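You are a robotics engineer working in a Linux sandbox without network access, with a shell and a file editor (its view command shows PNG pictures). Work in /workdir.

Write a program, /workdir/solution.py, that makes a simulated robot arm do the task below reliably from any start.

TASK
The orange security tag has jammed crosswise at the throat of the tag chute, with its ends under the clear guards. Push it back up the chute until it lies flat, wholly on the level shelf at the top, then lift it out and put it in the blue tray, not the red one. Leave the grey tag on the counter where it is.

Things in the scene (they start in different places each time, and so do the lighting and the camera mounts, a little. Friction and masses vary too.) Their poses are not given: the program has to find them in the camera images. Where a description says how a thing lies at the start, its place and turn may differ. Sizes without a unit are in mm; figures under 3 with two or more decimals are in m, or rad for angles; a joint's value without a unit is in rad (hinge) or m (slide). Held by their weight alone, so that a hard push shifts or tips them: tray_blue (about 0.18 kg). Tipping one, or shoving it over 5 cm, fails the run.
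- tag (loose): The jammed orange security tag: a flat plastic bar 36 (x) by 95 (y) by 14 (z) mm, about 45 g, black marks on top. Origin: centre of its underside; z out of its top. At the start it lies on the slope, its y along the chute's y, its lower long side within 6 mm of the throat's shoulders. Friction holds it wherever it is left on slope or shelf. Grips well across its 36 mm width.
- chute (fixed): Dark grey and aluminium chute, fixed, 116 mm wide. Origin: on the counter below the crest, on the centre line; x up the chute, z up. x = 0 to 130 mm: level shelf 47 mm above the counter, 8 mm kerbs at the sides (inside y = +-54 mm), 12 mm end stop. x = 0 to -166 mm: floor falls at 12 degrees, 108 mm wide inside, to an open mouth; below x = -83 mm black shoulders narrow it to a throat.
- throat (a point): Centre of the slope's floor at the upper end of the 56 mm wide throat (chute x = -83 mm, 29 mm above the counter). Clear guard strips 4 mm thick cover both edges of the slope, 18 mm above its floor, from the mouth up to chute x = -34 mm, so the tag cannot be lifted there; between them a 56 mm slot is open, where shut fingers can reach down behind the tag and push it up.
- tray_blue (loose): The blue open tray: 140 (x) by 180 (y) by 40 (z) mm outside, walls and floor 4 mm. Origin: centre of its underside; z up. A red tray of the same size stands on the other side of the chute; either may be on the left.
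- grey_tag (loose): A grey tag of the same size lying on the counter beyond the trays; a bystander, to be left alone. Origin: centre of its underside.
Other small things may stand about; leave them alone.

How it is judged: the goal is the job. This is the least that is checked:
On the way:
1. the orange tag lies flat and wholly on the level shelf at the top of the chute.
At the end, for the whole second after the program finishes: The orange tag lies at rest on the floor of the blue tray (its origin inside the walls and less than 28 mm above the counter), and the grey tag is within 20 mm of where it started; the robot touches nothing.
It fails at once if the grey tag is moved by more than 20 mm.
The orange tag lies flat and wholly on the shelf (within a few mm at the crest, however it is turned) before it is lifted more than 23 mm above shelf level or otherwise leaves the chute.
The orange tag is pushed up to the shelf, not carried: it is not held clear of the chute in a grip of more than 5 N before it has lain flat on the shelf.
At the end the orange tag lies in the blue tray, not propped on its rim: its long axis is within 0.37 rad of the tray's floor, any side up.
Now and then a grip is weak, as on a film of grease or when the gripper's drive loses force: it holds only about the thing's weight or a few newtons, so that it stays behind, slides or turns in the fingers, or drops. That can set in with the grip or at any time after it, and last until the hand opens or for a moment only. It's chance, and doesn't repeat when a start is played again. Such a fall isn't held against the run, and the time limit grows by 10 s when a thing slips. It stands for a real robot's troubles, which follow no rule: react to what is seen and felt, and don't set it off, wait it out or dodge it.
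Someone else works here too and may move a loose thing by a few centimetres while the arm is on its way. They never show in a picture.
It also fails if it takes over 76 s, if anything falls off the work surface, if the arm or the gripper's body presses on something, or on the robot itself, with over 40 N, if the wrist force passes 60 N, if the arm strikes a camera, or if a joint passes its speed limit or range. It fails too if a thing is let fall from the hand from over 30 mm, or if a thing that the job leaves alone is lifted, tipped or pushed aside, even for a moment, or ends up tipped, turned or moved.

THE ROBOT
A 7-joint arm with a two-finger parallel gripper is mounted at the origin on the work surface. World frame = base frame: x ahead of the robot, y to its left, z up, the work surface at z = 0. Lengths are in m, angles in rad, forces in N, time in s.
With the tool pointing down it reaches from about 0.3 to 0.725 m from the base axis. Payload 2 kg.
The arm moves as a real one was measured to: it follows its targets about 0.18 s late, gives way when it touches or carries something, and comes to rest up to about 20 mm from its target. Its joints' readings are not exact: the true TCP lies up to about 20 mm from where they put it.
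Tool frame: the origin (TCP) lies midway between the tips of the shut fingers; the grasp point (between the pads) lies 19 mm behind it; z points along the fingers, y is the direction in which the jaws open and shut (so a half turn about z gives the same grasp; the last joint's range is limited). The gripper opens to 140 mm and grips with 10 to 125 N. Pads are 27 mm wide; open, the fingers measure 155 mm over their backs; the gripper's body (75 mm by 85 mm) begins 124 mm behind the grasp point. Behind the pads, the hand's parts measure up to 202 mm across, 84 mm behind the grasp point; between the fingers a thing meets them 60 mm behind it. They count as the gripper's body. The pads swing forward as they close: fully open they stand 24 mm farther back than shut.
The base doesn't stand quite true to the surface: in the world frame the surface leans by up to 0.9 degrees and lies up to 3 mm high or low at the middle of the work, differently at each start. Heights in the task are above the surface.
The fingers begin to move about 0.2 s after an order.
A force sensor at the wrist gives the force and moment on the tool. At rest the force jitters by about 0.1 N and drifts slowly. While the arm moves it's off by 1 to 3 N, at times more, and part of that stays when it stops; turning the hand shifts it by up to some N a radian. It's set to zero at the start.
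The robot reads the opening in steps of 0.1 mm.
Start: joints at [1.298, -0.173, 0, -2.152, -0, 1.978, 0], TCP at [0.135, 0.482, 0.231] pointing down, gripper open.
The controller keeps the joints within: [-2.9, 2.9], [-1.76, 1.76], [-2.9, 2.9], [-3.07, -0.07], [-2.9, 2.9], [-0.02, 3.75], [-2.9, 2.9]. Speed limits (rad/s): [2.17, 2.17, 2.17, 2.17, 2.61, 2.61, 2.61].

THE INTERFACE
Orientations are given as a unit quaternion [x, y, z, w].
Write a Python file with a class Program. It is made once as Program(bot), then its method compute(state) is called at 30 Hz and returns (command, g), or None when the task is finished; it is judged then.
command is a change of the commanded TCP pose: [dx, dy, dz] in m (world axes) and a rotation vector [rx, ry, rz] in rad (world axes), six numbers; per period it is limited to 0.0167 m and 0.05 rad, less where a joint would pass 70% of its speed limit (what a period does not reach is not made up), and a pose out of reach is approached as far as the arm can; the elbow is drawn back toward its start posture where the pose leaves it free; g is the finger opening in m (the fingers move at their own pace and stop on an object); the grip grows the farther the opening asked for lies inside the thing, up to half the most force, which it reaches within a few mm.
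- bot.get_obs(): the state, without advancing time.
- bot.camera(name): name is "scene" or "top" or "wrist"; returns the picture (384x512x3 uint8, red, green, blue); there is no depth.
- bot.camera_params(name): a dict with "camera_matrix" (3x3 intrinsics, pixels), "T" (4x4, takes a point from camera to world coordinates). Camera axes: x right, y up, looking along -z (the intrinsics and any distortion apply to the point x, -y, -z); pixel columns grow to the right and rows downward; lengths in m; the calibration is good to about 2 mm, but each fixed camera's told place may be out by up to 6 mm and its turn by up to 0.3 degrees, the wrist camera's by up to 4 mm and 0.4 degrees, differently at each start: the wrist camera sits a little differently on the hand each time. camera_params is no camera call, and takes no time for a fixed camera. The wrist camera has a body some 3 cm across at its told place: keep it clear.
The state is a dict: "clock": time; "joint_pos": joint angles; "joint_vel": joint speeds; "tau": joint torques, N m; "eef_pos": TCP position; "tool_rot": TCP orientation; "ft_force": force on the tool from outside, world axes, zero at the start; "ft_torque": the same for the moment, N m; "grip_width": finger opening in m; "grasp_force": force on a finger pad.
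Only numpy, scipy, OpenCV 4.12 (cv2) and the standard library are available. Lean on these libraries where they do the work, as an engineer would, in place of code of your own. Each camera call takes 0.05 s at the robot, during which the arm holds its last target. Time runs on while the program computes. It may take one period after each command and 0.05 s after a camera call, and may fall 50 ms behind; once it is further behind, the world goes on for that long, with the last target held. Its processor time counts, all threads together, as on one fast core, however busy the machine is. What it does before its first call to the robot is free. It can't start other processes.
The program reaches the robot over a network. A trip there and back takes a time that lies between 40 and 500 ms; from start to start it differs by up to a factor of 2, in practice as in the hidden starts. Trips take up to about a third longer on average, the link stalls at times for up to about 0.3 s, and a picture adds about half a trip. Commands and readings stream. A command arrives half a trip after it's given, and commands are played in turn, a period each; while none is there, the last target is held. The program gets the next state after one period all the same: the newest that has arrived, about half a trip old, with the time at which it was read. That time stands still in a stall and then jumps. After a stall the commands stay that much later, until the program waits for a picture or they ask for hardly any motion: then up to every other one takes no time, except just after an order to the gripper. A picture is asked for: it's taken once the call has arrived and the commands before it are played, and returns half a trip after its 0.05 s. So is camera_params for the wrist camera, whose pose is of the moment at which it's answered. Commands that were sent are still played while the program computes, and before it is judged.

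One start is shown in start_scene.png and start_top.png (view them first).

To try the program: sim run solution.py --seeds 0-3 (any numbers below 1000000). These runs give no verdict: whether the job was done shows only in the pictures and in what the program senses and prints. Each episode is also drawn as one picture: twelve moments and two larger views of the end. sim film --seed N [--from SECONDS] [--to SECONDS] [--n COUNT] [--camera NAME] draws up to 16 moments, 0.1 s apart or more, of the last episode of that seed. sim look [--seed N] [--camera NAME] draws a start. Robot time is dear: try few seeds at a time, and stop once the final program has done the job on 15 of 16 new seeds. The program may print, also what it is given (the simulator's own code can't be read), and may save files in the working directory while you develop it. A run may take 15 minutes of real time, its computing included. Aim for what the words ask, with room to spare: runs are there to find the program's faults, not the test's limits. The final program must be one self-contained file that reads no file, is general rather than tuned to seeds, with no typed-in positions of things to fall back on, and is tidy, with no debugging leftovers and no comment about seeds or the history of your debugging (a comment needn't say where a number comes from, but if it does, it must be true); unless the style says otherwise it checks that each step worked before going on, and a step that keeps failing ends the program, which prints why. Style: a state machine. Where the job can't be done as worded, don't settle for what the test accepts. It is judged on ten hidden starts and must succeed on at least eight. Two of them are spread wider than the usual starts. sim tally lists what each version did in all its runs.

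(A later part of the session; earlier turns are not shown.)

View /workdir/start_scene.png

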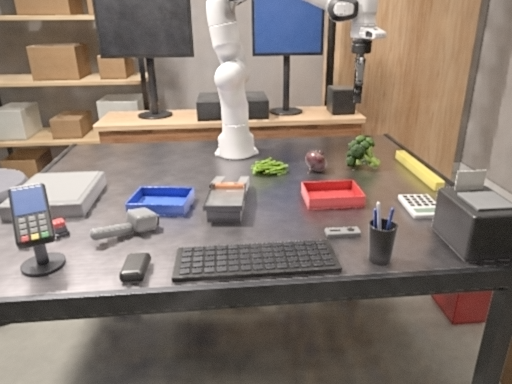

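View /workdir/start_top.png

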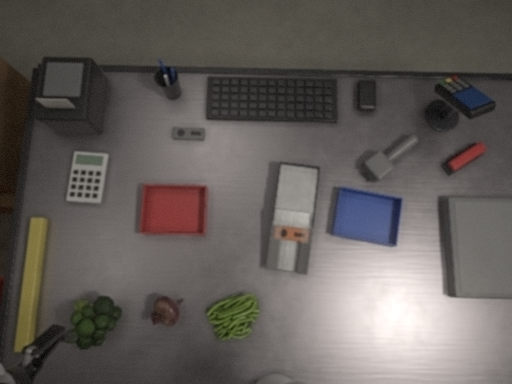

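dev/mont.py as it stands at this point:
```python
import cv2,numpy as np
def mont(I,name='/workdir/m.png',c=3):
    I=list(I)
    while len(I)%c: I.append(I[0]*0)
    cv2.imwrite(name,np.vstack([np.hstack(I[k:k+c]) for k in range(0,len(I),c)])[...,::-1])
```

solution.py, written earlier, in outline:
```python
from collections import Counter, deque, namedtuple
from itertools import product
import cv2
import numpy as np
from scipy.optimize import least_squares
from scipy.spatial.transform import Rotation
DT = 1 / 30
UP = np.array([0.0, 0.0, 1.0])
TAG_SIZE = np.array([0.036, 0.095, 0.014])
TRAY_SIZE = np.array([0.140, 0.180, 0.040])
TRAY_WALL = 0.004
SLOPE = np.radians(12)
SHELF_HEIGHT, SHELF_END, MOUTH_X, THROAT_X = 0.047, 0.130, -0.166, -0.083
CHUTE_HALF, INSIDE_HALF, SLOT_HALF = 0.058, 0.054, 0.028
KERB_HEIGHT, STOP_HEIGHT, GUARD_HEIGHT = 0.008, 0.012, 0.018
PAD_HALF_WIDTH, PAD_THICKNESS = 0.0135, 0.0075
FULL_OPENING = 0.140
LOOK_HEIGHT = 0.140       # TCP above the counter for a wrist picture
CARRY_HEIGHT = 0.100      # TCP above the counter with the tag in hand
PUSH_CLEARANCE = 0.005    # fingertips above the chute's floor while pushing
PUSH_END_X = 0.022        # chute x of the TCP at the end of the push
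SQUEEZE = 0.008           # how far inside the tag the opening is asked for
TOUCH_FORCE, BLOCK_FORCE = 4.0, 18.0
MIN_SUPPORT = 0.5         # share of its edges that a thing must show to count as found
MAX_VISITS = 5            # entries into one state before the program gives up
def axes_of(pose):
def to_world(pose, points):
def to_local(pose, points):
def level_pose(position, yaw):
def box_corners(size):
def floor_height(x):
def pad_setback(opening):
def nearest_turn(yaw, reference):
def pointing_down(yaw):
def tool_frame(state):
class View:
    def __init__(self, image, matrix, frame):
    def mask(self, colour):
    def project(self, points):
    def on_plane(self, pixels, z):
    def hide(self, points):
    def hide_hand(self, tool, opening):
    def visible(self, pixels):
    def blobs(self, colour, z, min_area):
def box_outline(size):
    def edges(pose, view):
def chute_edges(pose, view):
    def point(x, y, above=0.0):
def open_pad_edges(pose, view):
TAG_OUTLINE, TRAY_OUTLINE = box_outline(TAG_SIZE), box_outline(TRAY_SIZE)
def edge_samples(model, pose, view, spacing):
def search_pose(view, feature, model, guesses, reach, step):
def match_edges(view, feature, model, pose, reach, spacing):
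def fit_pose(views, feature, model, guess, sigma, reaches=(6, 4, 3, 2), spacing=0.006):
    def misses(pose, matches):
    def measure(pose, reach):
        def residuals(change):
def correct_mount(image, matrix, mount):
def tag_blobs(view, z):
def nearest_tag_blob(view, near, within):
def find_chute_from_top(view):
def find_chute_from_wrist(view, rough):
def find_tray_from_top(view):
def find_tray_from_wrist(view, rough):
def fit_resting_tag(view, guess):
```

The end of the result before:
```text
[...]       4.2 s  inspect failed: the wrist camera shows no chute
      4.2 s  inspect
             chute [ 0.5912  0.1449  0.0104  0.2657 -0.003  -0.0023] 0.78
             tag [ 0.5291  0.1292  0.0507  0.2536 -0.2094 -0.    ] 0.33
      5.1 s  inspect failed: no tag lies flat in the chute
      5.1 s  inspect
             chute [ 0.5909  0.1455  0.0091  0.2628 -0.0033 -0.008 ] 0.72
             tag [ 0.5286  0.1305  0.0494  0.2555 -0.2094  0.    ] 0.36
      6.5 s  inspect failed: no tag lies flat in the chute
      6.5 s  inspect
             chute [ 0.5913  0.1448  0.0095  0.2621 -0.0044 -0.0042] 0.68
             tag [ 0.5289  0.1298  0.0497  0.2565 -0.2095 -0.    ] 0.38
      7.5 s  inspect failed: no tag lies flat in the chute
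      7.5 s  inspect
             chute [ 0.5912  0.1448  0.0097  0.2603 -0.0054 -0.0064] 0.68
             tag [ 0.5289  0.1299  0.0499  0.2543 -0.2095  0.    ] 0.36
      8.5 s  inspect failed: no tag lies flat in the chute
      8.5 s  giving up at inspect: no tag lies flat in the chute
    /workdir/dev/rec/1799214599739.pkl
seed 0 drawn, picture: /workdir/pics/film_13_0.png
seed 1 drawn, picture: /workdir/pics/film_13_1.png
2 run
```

```bash
cd /workdir; cat > dev/show.py <<'E'
import sys,pickle; sys.path[:0]=['/workdir','/workdir/dev']
from solution import *; from mont import mont
np.set_printoptions(precision=4,suppress=True,linewidth=200)
M={'tag':TAG_OUTLINE,'tray':TRAY_OUTLINE,'chute':chute_edges,'pads':open_pad_edges}
def view(R,i):
    im,K,T,h=R['pics'][i]; v=View(im,K,T); v.hidden=h; return v
def draw(v,items,s=1.3):
    im=cv2.resize(v.image,None,fx=s,fy=s,interpolation=cv2.INTER_CUBIC)
    im[cv2.resize(v.hidden,None,fx=s,fy=s)>0,1]//=2
    for m,p in items:
        for a,b,_ in m(p,v):
            q=((v.project(to_world(p,[a,b]))+.5)*s-.5)*16
            cv2.line(im,tuple(q[0].astype(int)),tuple(q[1].astype(int)),(0,255,0),1,cv2.LINE_AA,4)
    return im
def pic(R,i,s=1.3):
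    best={}
    for j,n,p,su in R['fits']:
        if j==i and su>best.get(n,(0,0))[1]: best[n]=(p,su)
    return draw(view(R,i),[(M[n],p) for n,(p,_) in best.items()],s)
def load(f): return pickle.load(open(f if '/' in f else f'/workdir/dev/rec/{f}.pkl','rb'))
if __name__=='__main__':
    O=[]
    for a in sys.argv[1:]:
        f,_,k=a.partition(':'); R=load(f)
        O+=[pic(R,i) for i in (map(int,k.split(',')) if k else range(2,len(R['pics'])))]
    mont(O)
E
python3 dev/show.py 1799214628203 1799214599739:2,3
cat > dev/trace.py <<'E'
from show import *
R=load(sys.argv[1]); np.set_printoptions(precision=1)
for st,g,y,c,cur,o,ch in R['log'][::int(sys.argv[4])]:
    if float(sys.argv[2])<st['clock']<float(sys.argv[3]):
        print(f"{st['clock']:.2f}",cur[:8],to_local(ch,st['eef_pos'])*1e3,'err',(st['eef_pos']-g)*1e3,'rot',(Rotation.from_quat(st['tool_rot'])*pointing_down(y).inv()).as_rotvec()*1e3,'F',st['ft_force'],round(st['grip_width']*1e3,1),round(st['grasp_force']))
E
python3 dev/trace.py 1799214628203 4 36 7
```

View /workdir/m.png

```text
4.17 inspect [ -4.6  69.8 136.5] err [-0.9 -1.3 -3.5] rot [ -1.1 -11.  -11.2] F [-0.1 -0.3 -0.2] 0.0 0
4.40 inspect [ -4.9  74.3 139.1] err [ 0.2  3.1 -1. ] rot [ 6.5 -5.1 -6.6] F [-0.6  0.2 -0.4] 0.0 0
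4.63 inspect [ -4.8  76.  140.3] err [0.7 4.8 0.2] rot [13.4 -1.  -4.7] F [-0.1  0.1 -0.1] 0.0 0
5.12 push [-12.6  84.1 128.7] err [11.7  8.2  6. ] rot [15.2  1.5  0.4] F [-0.4  0.  -0.2] 0.0 0
5.34 push [-13.1  80.7 126.7] err [38.7 16.2 19.9] rot [ 7.4  5.  11.2] F [0.3 0.5 0.9] 0.0 0
5.58 push [-29.9  62.5 109.1] err [52.6 17.7 21.4] rot [-3.3 34.6 14.5] F [-0.1  0.3  0.6] 0.0 0
5.81 push [-55.1  39.2  89.7] err [50.3 14.2 17.3] rot [-5.8 41.  13. ] F [ 0.6 -0.2  0.3] 0.0 0
6.05 push [-85.5  16.1  73.5] err [25.5  5.6  6.4] rot [-3.8 43.7  9.1] F [-0.5 -0.1 -0.1] 0.0 0
6.28 push [-104.2    4.6   66. ] err [ 4.4  0.2 -1.5] rot [-0.4 44.   7.1] F [-1.3 -0.2 -0.4] 0.0 0
6.52 push [-108.     4.2   66.6] err [ 0.6  0.9 -1. ] rot [ 2.7 34.3 10.4] F [-0.5 -0.2 -0.1] 0.0 0
6.74 push [-108.7    4.3   67.5] err [-0.   1.2  1. ] rot [ 4.  22.1 13.5] F [-0.1  0.3 -0. ] 0.0 0
6.98 push [-108.9    3.5   67.3] err [-0.4  0.5  6.5] rot [ 4.3  9.7 15.4] F [-0.2  0.3  0.2] 0.0 0
7.22 push [-109.4    2.8   63.6] err [-1.1  0.   9.3] rot [ 3.8  1.  13. ] F [-0.2  0.6 -0.1] 0.0 0
7.44 push [-111.1    2.4   59.3] err [-2.7  0.1 11.5] rot [ 3.  -3.6  7.5] F [-0.2  0.3 -0.4] 0.0 0
7.68 push [-112.5    2.1   55.8] err [-4.   0.2 14.5] rot [ 3.  -6.6  2.6] F [-0.4  0.2  0.1] 0.0 0
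7.92 push [-112.1    2.    50.4] err [-3.7  0.  15.7] rot [ 1.8 -6.4  0.2] F [0.  0.9 0.4] 0.0 0
8.15 push [-111.9    1.7   42.9] err [-3.3 -0.4 12. ] rot [-0.  -3.7 -0.5] F [-0.5 -0.1 -0. ] 0.0 0
8.38 push [-112.     1.5   36.8] err [-3.4 -0.6  8.8] rot [-1.2 -0.8 -0.4] F [-0.4 -0.1  0.3] 0.0 0
8.62 push [-111.9    1.5   34. ] err [-3.2 -0.6  8.7] rot [-1.4 -0.3 -0.3] F [-0.1 -0.4 -0.2] 0.0 0
8.85 push [-111.4    1.7   31.4] err [-2.7 -0.5  8.9] rot [-1.3 -0.8 -0.3] F [-0.3  0.3 -0.2] 0.0 0
9.08 push [-111.     1.9   28.4] err [-2.2 -0.5  8.8] rot [-1.4 -0.7 -0.3] F [-0.7 -0.4  0.1] 0.0 0
9.32 push [-110.1    2.2   25.6] err [-1.2 -0.5  8.8] rot [-1.5 -0.5 -0.2] F [-0.1  0.   0.1] 0.0 0
9.54 push [-109.5    2.4   24.5] err [-1.1 -0.4 -3.8] rot [-1.3 -0.7 -0.5] F [-3.6 -0.2  4.3] -0.0 2
9.78 push [-109.2    2.6   24.7] err [-0.9 -0.3 -4.8] rot [-0.8 -1.2 -0.7] F [-2.8 -0.3  0.9] -0.0 1
10.02 push [-102.2    5.9   29.5] err [6.4 0.8 0.1] rot [  0.8 -13.8  -0.2] F [-0.4  0.3 -0.4] -0.0 0
10.25 push [-101.1    6.4   30.3] err [5.  1.8 0.3] rot [  1.4 -15.8  -0.3] F [-0.2  0.3  0.2] -0.0 0
10.48 push [-100.9    6.    30.3] err [-0.6  3.2 -1.1] rot [  1.7 -15.8  -1.3] F [ 0.1  0.4 -0.1] -0.0 0
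10.72 push [-99.2   5.   31.7] err [-6.   3.8 -1.4] rot [  2.  -15.8  -4.5] F [-0.1 -0.   0.5] -0.0 0
10.94 push [-95.9   3.7  35.4] err [-10.    3.8   0.8] rot [  1.9 -11.9  -9.2] F [-0.1 -0.1 -0.4] -0.0 0
11.18 push [-90.2   3.1  37.4] err [-11.4   3.5   1.3] rot [  0.8  -6.3 -13.6] F [-0.9  0.3 -0.3] -0.0 0
11.42 push [-83.1   3.1  37.7] err [-11.3   3.5   0.1] rot [ -1.2  -1.2 -16.5] F [-0.6 -0.4 -0.4] -0.0 0
11.64 push [-75.1   3.2  37.6] err [-10.3   3.3  -1.5] rot [ -2.8   1.  -17.1] F [-0.6 -0.1  1.1] -0.0 0
11.88 push [-66.4   3.   37.9] err [-8.7  2.6 -2.6] rot [ -3.4   1.7 -10.6] F [-0.5 -0.3 -0.1] -0.0 0
12.12 push [-58.6   2.6  39.1] err [-8.   2.  -2.9] rot [-3.7  1.5 -3.7] F [-0.3  0.1  0.5] -0.0 0
12.35 push [-51.2   2.4  40.6] err [-7.8  1.6 -2.9] rot [-3.9  0.7  0.8] F [-0.3  0.6 -0. ] -0.0 0
12.57 push [-44.5   2.2  42. ] err [-8.1  1.5 -3. ] rot [-4.   0.1  2.7] F [-0.1  0.7 -0.2] -0.0 0
12.82 push [-37.5   2.1  43.7] err [-8.1  1.5 -2.8] rot [-4.1 -0.   3. ] F [-0.3  0.1 -0.4] -0.0 0
13.05 push [-30.8   2.1  45.6] err [-8.4  1.6 -2.3] rot [-4.2 -0.   2.5] F [-0.1 -0.2  0.1] -0.0 0
13.28 push [-24.    2.2  47.7] err [-8.6  1.7 -1.8] rot [-4.2 -0.2  1.8] F [-0.5 -0.2 -0.6] -0.0 0
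13.52 push [-16.9   2.1  49.1] err [-8.5  1.6 -1.9] rot [-4.3 -0.4  1.3] F [-0.7  0.8 -0.1] -0.0 0
13.75 push [-10.    2.1  50.2] err [-8.6  1.6 -0.9] rot [-4.3 -0.   1.1] F [-0.1  0.3 -0.1] -0.0 0
13.98 push [-2.9  2.1 51.1] err [-8.6  1.6 -0.1] rot [-4.3  0.1  1. ] F [-0.8  0.2  0.7] -0.0 0
14.21 push [ 3.7  2.1 51. ] err [-8.9  1.7 -0.1] rot [-4.3  0.3  1. ] F [-0.1  0.2  0.1] -0.0 0
14.45 push [11.   2.2 51. ] err [-8.6  1.7 -0.2] rot [-4.2  0.4  1. ] F [-0.3  0.1 -0.3] -0.0 0
14.68 push [18.   2.2 50.9] err [-6.7  1.1 -0.2] rot [-4.1  0.6  1. ] F [-0.3  0.3 -0.2] -0.0 0
14.92 push [24.8  2.2 50.7] err [-0.2 -0.9 -0.2] rot [-3.9  0.5  0.9] F [-0.  -0.4 -0.3] -0.0 0
15.15 push [27.4  2.6 50.2] err [ 2.7 -1.4 -0.8] rot [-3.2  0.5  0.6] F [-0.7  0.1  0. ] -0.0 0
15.38 push [27.4  3.1 50.1] err [11.3 -3.5 -5.4] rot [-2.4  0.5  1. ] F [-0.3 -0.2 -0. ] -0.0 0
15.62 inspect [26.5  4.7 50. ] err [ 11.2  -1.9 -14.6] rot [-1.2  1.6  3.3] F [ 0.5 -0.2  0.2] -0.0 0
15.85 inspect [25.   6.  52.1] err [ 10.   -0.1 -30. ] rot [-0.1  3.8  5.4] F [-0.   0.2 -0.7] -0.0 0
16.08 inspect [22.3  5.3 68.3] err [  6.8  -3.4 -19. ] rot [0.6 5.  5.5] F [ 0.7 -0.  -0.2] -0.0 0
16.32 inspect [20.9  5.7 83.8] err [  4.5 -22.9 -19.2] rot [1.6 0.9 6.3] F [-0.1 -0.2  0.2] -0.0 0
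16.55 inspect [15.5 15.5 92.9] err [  0.9 -38.9 -31.2] rot [ 7.4  2.3 20.2] F [-0.5 -0.3 -0.7] -0.0 0
16.78 inspect [  7.7  38.1 110.8] err [ -0.8 -32.9 -27.4] rot [12.9  2.8 26.1] F [-0.4 -0.  -0.2] -0.0 0
17.02 inspect [  0.6  64.3 131.4] err [-0.2 -7.7 -8.4] rot [16.5  0.8 27.4] F [-0.3  0.5  0.8] -0.0 0
17.25 inspect [ -1.7  75.1 140.5] err [0.7 3.3 0.7] rot [17.4 -1.3 27. ] F [-0.3  0.3  0.2] -0.0 0
17.79 grasp [ -2.4  75.6 141.2] err [-1.7  7.8  3.1] rot [17.1  1.5  5.6] F [-0.4 -0.  -0.4] -0.0 0
18.02 grasp [ -2.2  75.1 141.2] err [-10.3  28.2  16.5] rot [16.9  1.5  6.1] F [-0.4  0.6 -0.3] 12.0 0
18.26 grasp [  2.5  61.5 136.9] err [-22.1  43.4  31.2] rot [ 10.8   7.3 -10.8] F [-0.4  0.4  0.4] 65.5 0
18.49 grasp [ 14.1  33.4 119.4] err [-28.9  35.9  28.8] rot [  4.1  25.2 -25.3] F [-0.4  0.1  0.1] 66.0 0
18.73 grasp [ 32.1   8.9 100. ] err [-21.   12.4  13.4] rot [  0.5  28.9 -30.2] F [-0.  -0.3 -0.5] 66.0 0
18.96 grasp [40.7  0.9 91. ] err [-15.1   2.1   4.7] rot [ -0.2  30.3 -31. ] F [ 0.4 -0.3 -0.4] 66.0 0
19.19 grasp [45.2  2.3 91. ] err [-10.5   2.    4.7] rot [ -0.2  18.6 -21.2] F [-0.7  0.6  0.1] 66.0 0
19.43 grasp [49.3  3.5 90.4] err [-6.2  1.9  4.3] rot [-0.3  7.2 -9.9] F [-0.2  0.1 -0.3] 66.0 0
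19.66 grasp [51.8  4.1 87.8] err [-3.6  1.7  1.7] rot [-0.4  1.6 -2.3] F [-0.2  0.7  0.3] 66.0 0
19.89 grasp [53.   3.4 85.6] err [-2.6  0.7 -0.4] rot [-0.5  0.   0.8] F [-0.4  0.1 -0. ] 66.0 0
20.12 grasp [53.9  2.9 85.1] err [-1.9 -0.2 -0.9] rot [-0.6 -0.5  1.4] F [-0.1  0.2  0.2] 66.0 0
20.52 grasp [55.9  3.3 85.5] err [ 0.2 -0.4  2.6] rot [-0.7 -3.   1.1] F [ 0.1 -0.1  0. ] 66.0 0
20.76 grasp [55.6  3.1 84.1] err [-0.2 -0.4  7.7] rot [-0.7 -1.1  1.1] F [-0.2  0.1 -0.1] 66.0 0
20.98 grasp [55.8  3.2 78.9] err [ 0.2 -0.5  9. ] rot [-0.9  0.6  1.1] F [-0.2 -0.3  0.1] 66.0 0
21.23 grasp [56.8  3.5 71.6] err [ 1.4 -0.6  8.4] rot [-1.2  1.2  1.1] F [ 0.5 -0.1  0.3] 66.0 0
21.46 grasp [57.8  3.8 65.4] err [ 2.6 -0.7  8.7] rot [-1.5  0.8  1.1] F [-0.3  0.5 -0.2] 66.0 0
21.69 grasp [58.8  4.1 59.5] err [ 3.8 -0.8  8.8] rot [-1.7  0.1  1.1] F [-0.3  0.3  0.1] 66.0 0
21.93 grasp [59.3  4.2 53.4] err [ 4.4 -0.9  5.5] rot [-2.  -0.3  1.1] F [0.1 0.4 0.7] 66.0 0
22.16 grasp [58.2  3.9 49.4] err [ 3.3 -0.9  4.3] rot [-2.   0.3  1.1] F [-0.3  0.3 -0.3] 66.0 0
22.39 grasp [56.8  3.7 46.6] err [ 2.1 -0.6  4.3] rot [-1.7  0.2  1.3] F [-0.2  0.5 -0.1] 66.0 0
22.62 grasp [55.5  3.5 43.8] err [ 0.8 -0.4  4.3] rot [-1.4  0.1  1.5] F [-0.3 -0.2 -0. ] 66.0 0
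22.86 grasp [54.3  3.3 41.5] err [-0.3 -0.3  4.7] rot [-1.2  0.   1.5] F [ 0.3  0.5 -0.1] 66.0 0
23.09 grasp [54.1  3.2 40.6] err [-0.5 -0.3  6.6] rot [-1.  -0.5  1.5] F [-1.5  0.   3.6] 66.0 2
23.32 grasp [54.   3.2 40.5] err [-0.6 -0.3  9.3] rot [-0.9 -0.4  1.4] F [-1.5  0.1  3.9] 66.0 2
23.56 grasp [54.   3.2 40.5] err [-0.6 -0.3 -5.1] rot [-0.8 -0.5  1.4] F [-1.9  0.   5.4] 66.0 3
23.79 grasp [54.1  3.3 40.6] err [-0.5 -0.3 -4.9] rot [-0.6 -0.8  1.3] F [-1.3 -0.1  1.5] 66.0 1
24.02 grasp [59.   3.9 43.8] err [ 4.2 -1.2 -1.6] rot [ -0.8 -12.6   0.2] F [1.3 1.2 0.5] 32.6 63
24.06 grasp [59.2  3.9 44.3] err [ 4.5 -1.2 -1.1] rot [ -0.7 -13.3   0.1] F [-0.5 -0.4 -0.3] 32.6 63
24.49 carry [58.8  5.3 44.2] err [  4.4   0.2 -10.4] rot [  0.3 -13.2   1.8] F [ 0.1 -0.2 -0.5] 32.6 63
24.73 carry [58.8  5.3 44.3] err [  4.5   0.2 -35.2] rot [  0.3 -13.3   1.8] F [-0.4  0.1 -0.5] 32.6 63
24.96 carry [59.8  5.6 54.3] err [  5.3   0.3 -43.2] rot [  0.5 -16.2   1.9] F [-0.2  0.5 -1.5] 32.6 63
25.19 carry [60.7  5.9 81.8] err [  9.1   4.6 -16.7] rot [  1.3 -18.5   0.2] F [-0.1 -0.6 -0.1] 32.6 63
25.43 carry [60.4  5.5 96.2] err [24.1 22.9 -2.3] rot [  1.8 -21.1  -8.8] F [ 0.   0.3 -0.3] 32.6 63
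25.65 carry [59.1 -3.  96.7] err [47.2 46.5 -1.8] rot [  1.9 -13.4 -25.7] F [ 0.4  0.8 -0.4] 32.6 63
25.89 carry [ 48.4 -33.6  96.4] err [62.2 61.1 -2.4] rot [  2.2   4.  -33.3] F [ 0.2  1.1 -0.6] 32.6 63
26.12 carry [ 28.  -81.2  98.8] err [66.3 66.6 -0.3] rot [  0.5  23.7 -37.1] F [ 1.2 -0.3  0.5] 32.6 63
26.36 carry [   5.5 -136.3  100.5] err [65.2 64.5  0.9] rot [ -0.1  28.5 -37.4] F [-0.1 -1.3 -0.4] 32.6 63
26.59 carry [ -19.8 -192.4  101.3] err [55.7 56.   1.1] rot [  3.3  31.3 -34.9] F [-0.9  0.1  0.5] 32.6 63
26.82 carry [ -43.7 -242.3  102.3] err [39.9 42.   1.6] rot [  9.6  31.2 -29.7] F [-2.1 -0.7 -0.8] 32.6 63
26.92 carry [ -52.  -259.   102.6] err [37.4 40.8  1.8] rot [ 12.2  30.5 -29.4] F [-0.5  0.5 -0.8] 32.6 63
27.29 carry [ -73.  -299.4  103.6] err [5.5 9.5 2.3] rot [ 19.5  26.7 -16. ] F [-0.1 -0.2 -0.9] 32.6 63
27.52 carry [ -76.4 -304.8  103.3] err [0.6 5.4 1.9] rot [20.8 26.  -9.3] F [ 0.1  0.4 -0.2] 32.6 63
27.76 carry [ -77.3 -310.7  102.4] err [-2.1  0.   1. ] rot [17.4 18.2 -6.6] F [-0.3  0.3 -0.2] 32.6 63
27.99 carry [ -77.4 -313.5  101.1] err [-3.  -2.6 -0.3] rot [11.7  6.3 -2.9] F [-0.4  0.1 -0.3] 32.6 63
28.88 place [ -76.2 -311.2  100.5] err [-1.1  0.3  3.2] rot [ -0.7 -12.5   9.5] F [-0.1  0.2 -0.5] 32.6 63
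29.12 place [ -76.3 -311.3   99.8] err [-0.8  5.9 23.5] rot [ -1.6 -13.4  16.7] F [0.5 0.2 0.1] 32.6 63
29.35 place [ -77.8 -314.6   90. ] err [-2.8  8.4 33. ] rot [ -6.6 -18.9  17. ] F [-0.4  0.5  1.2] 32.6 63
29.58 place [ -79.2 -321.4   67.6] err [-5.6  2.7 12.9] rot [-10.6 -15.2   7.1] F [-1.   0.5 -1.1] 32.6 63
29.82 place [ -80.2 -323.2   55.9] err [-6.9  1.2  1.2] rot [-9.  -7.8  4.7] F [-0.2  0.8 -0.7] 32.6 63
30.05 place [ -80.2 -321.9   55.1] err [-6.5  2.4  0.4] rot [-7.9 -6.8  7. ] F [-0.1  0.3 -0.4] 32.6 63
30.15 place [ -79.3 -321.8   55.2] err [-5.6  2.3  0.6] rot [-8.2 -7.4  7.6] F [-0.5  0.2 -0. ] 32.6 63
30.52 place [ -74.6 -323.    54.6] err [-1.5 -0.4  0. ] rot [-9.7 -8.7  7.8] F [ 0.1 -0.  -0.4] 32.6 63
31.14 place [ -71.4 -323.9   53.8] err [ 1.2 -2.2  1. ] rot [-10.   -9.4   7.6] F [-0.2  0.1 -0.1] 32.6 63
31.38 place [ -71.4 -323.9   53. ] err [ 1.3 -2.2  6.3] rot [-9.3 -8.4  7.7] F [-0.1  0.  -0.3] 32.6 63
31.61 place [ -73.6 -323.4   48.7] err [-0.6 -1.1  8.4] rot [-4.9 -1.3  7.6] F [-0.3  0.  -0. ] 32.6 63
31.83 place [ -76.6 -322.9   42.5] err [-3.1  0.3  8.7] rot [1.  8.8 7.5] F [ 0.1  0.7 -0.4] 32.6 63
32.08 place [ -78.  -322.6   36.4] err [-4.2  0.9  9.1] rot [ 4.5 14.8  7.4] F [-0.   0.4 -0.1] 32.6 63
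32.31 place [ -75.6 -322.8   30.2] err [-1.9 -0.   9.5] rot [ 3.3 10.5  5.9] F [ 0.4 -0.1 -0.8] 32.6 63
32.54 place [ -73.1 -322.9   23.7] err [ 0.6 -1.   9.6] rot [1.8 5.5 4. ] F [-0.2  0.  -0. ] 32.6 63
32.77 place [ -71.4 -323.1   17.4] err [ 2.3 -1.7  9.9] rot [0.9 2.4 2.7] F [-0.1  0.1  0.4] 32.6 63
33.01 place [ -70.5 -323.2   11.3] err [ 3.3 -2.2  6.6] rot [0.6 1.1 1.9] F [-0.4  0.  -0.2] 32.6 63
33.24 place [ -70.8 -323.2    6.9] err [ 3.2 -2.1  5. ] rot [0.8 1.2 1.7] F [ 0.4  0.2 -0.5] 32.6 63
33.48 place [ -72.1 -322.8    4.4] err [ 2.1 -1.3  5.3] rot [0.7 0.4 1.6] F [-0.   0.4 -0.2] 32.6 63
33.71 place [ -73.7 -322.3    1.9] err [ 0.8 -0.4  5.5] rot [ 0.6 -0.3  1.6] F [ 0.   0.2 -0.3] 32.6 63
33.94 place [ -74.5 -322.    -0.3] err [0.2 0.1 6.1] rot [ 0.4 -0.9  1.6] F [-0.6  0.4  2.9] 32.6 64
34.17 place [ -74.3 -322.    -0.4] err [ 0.4 -0.   8.8] rot [ 0.2 -1.8  1.5] F [-1.2  0.6  3.7] 32.6 64
34.40 place [ -74.2 -322.    -0.4] err [ 0.4 -0.  -1. ] rot [ 0.3 -2.2  1.3] F [-1.2  0.6  4.1] 32.6 64
34.64 place [ -74.2 -322.    -0.4] err [ 0.4 -0.  -1. ] rot [ 0.5 -2.3  1.2] F [-0.6  0.2  3.2] 32.6 64
34.88 place [ -74.2 -321.9   -0.4] err [ 0.4  0.1 -1. ] rot [ 0.7 -2.4  1.3] F [-0.2  0.2  0.1] 60.0 0
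35.11 verify [ -74.2 -321.7   -0.4] err [ 0.5  0.2 -7.6] rot [ 0.9 -2.5  1.4] F [ 0.2 -0.  -0.2] 60.0 0
35.34 verify [ -73.9 -321.8    0.1] err [  0.8   0.1 -33.8] rot [ 0.6 -3.4  1.1] F [-0.   0.1 -0.1] 60.0 0
35.58 verify [ -68.5 -322.6   14.8] err [  5.4  -2.2 -51.3] rot [ -6.6 -16.9   0.1] F [ 0.7 -0.8 -0.9] 60.0 0
35.81 verify [ -65.9 -322.3   49.2] err [  7.2  -2.4 -35.8] rot [ -5.7 -21.   -0.7] F [ 0.9  1.3 -0.6] 60.0 0
```

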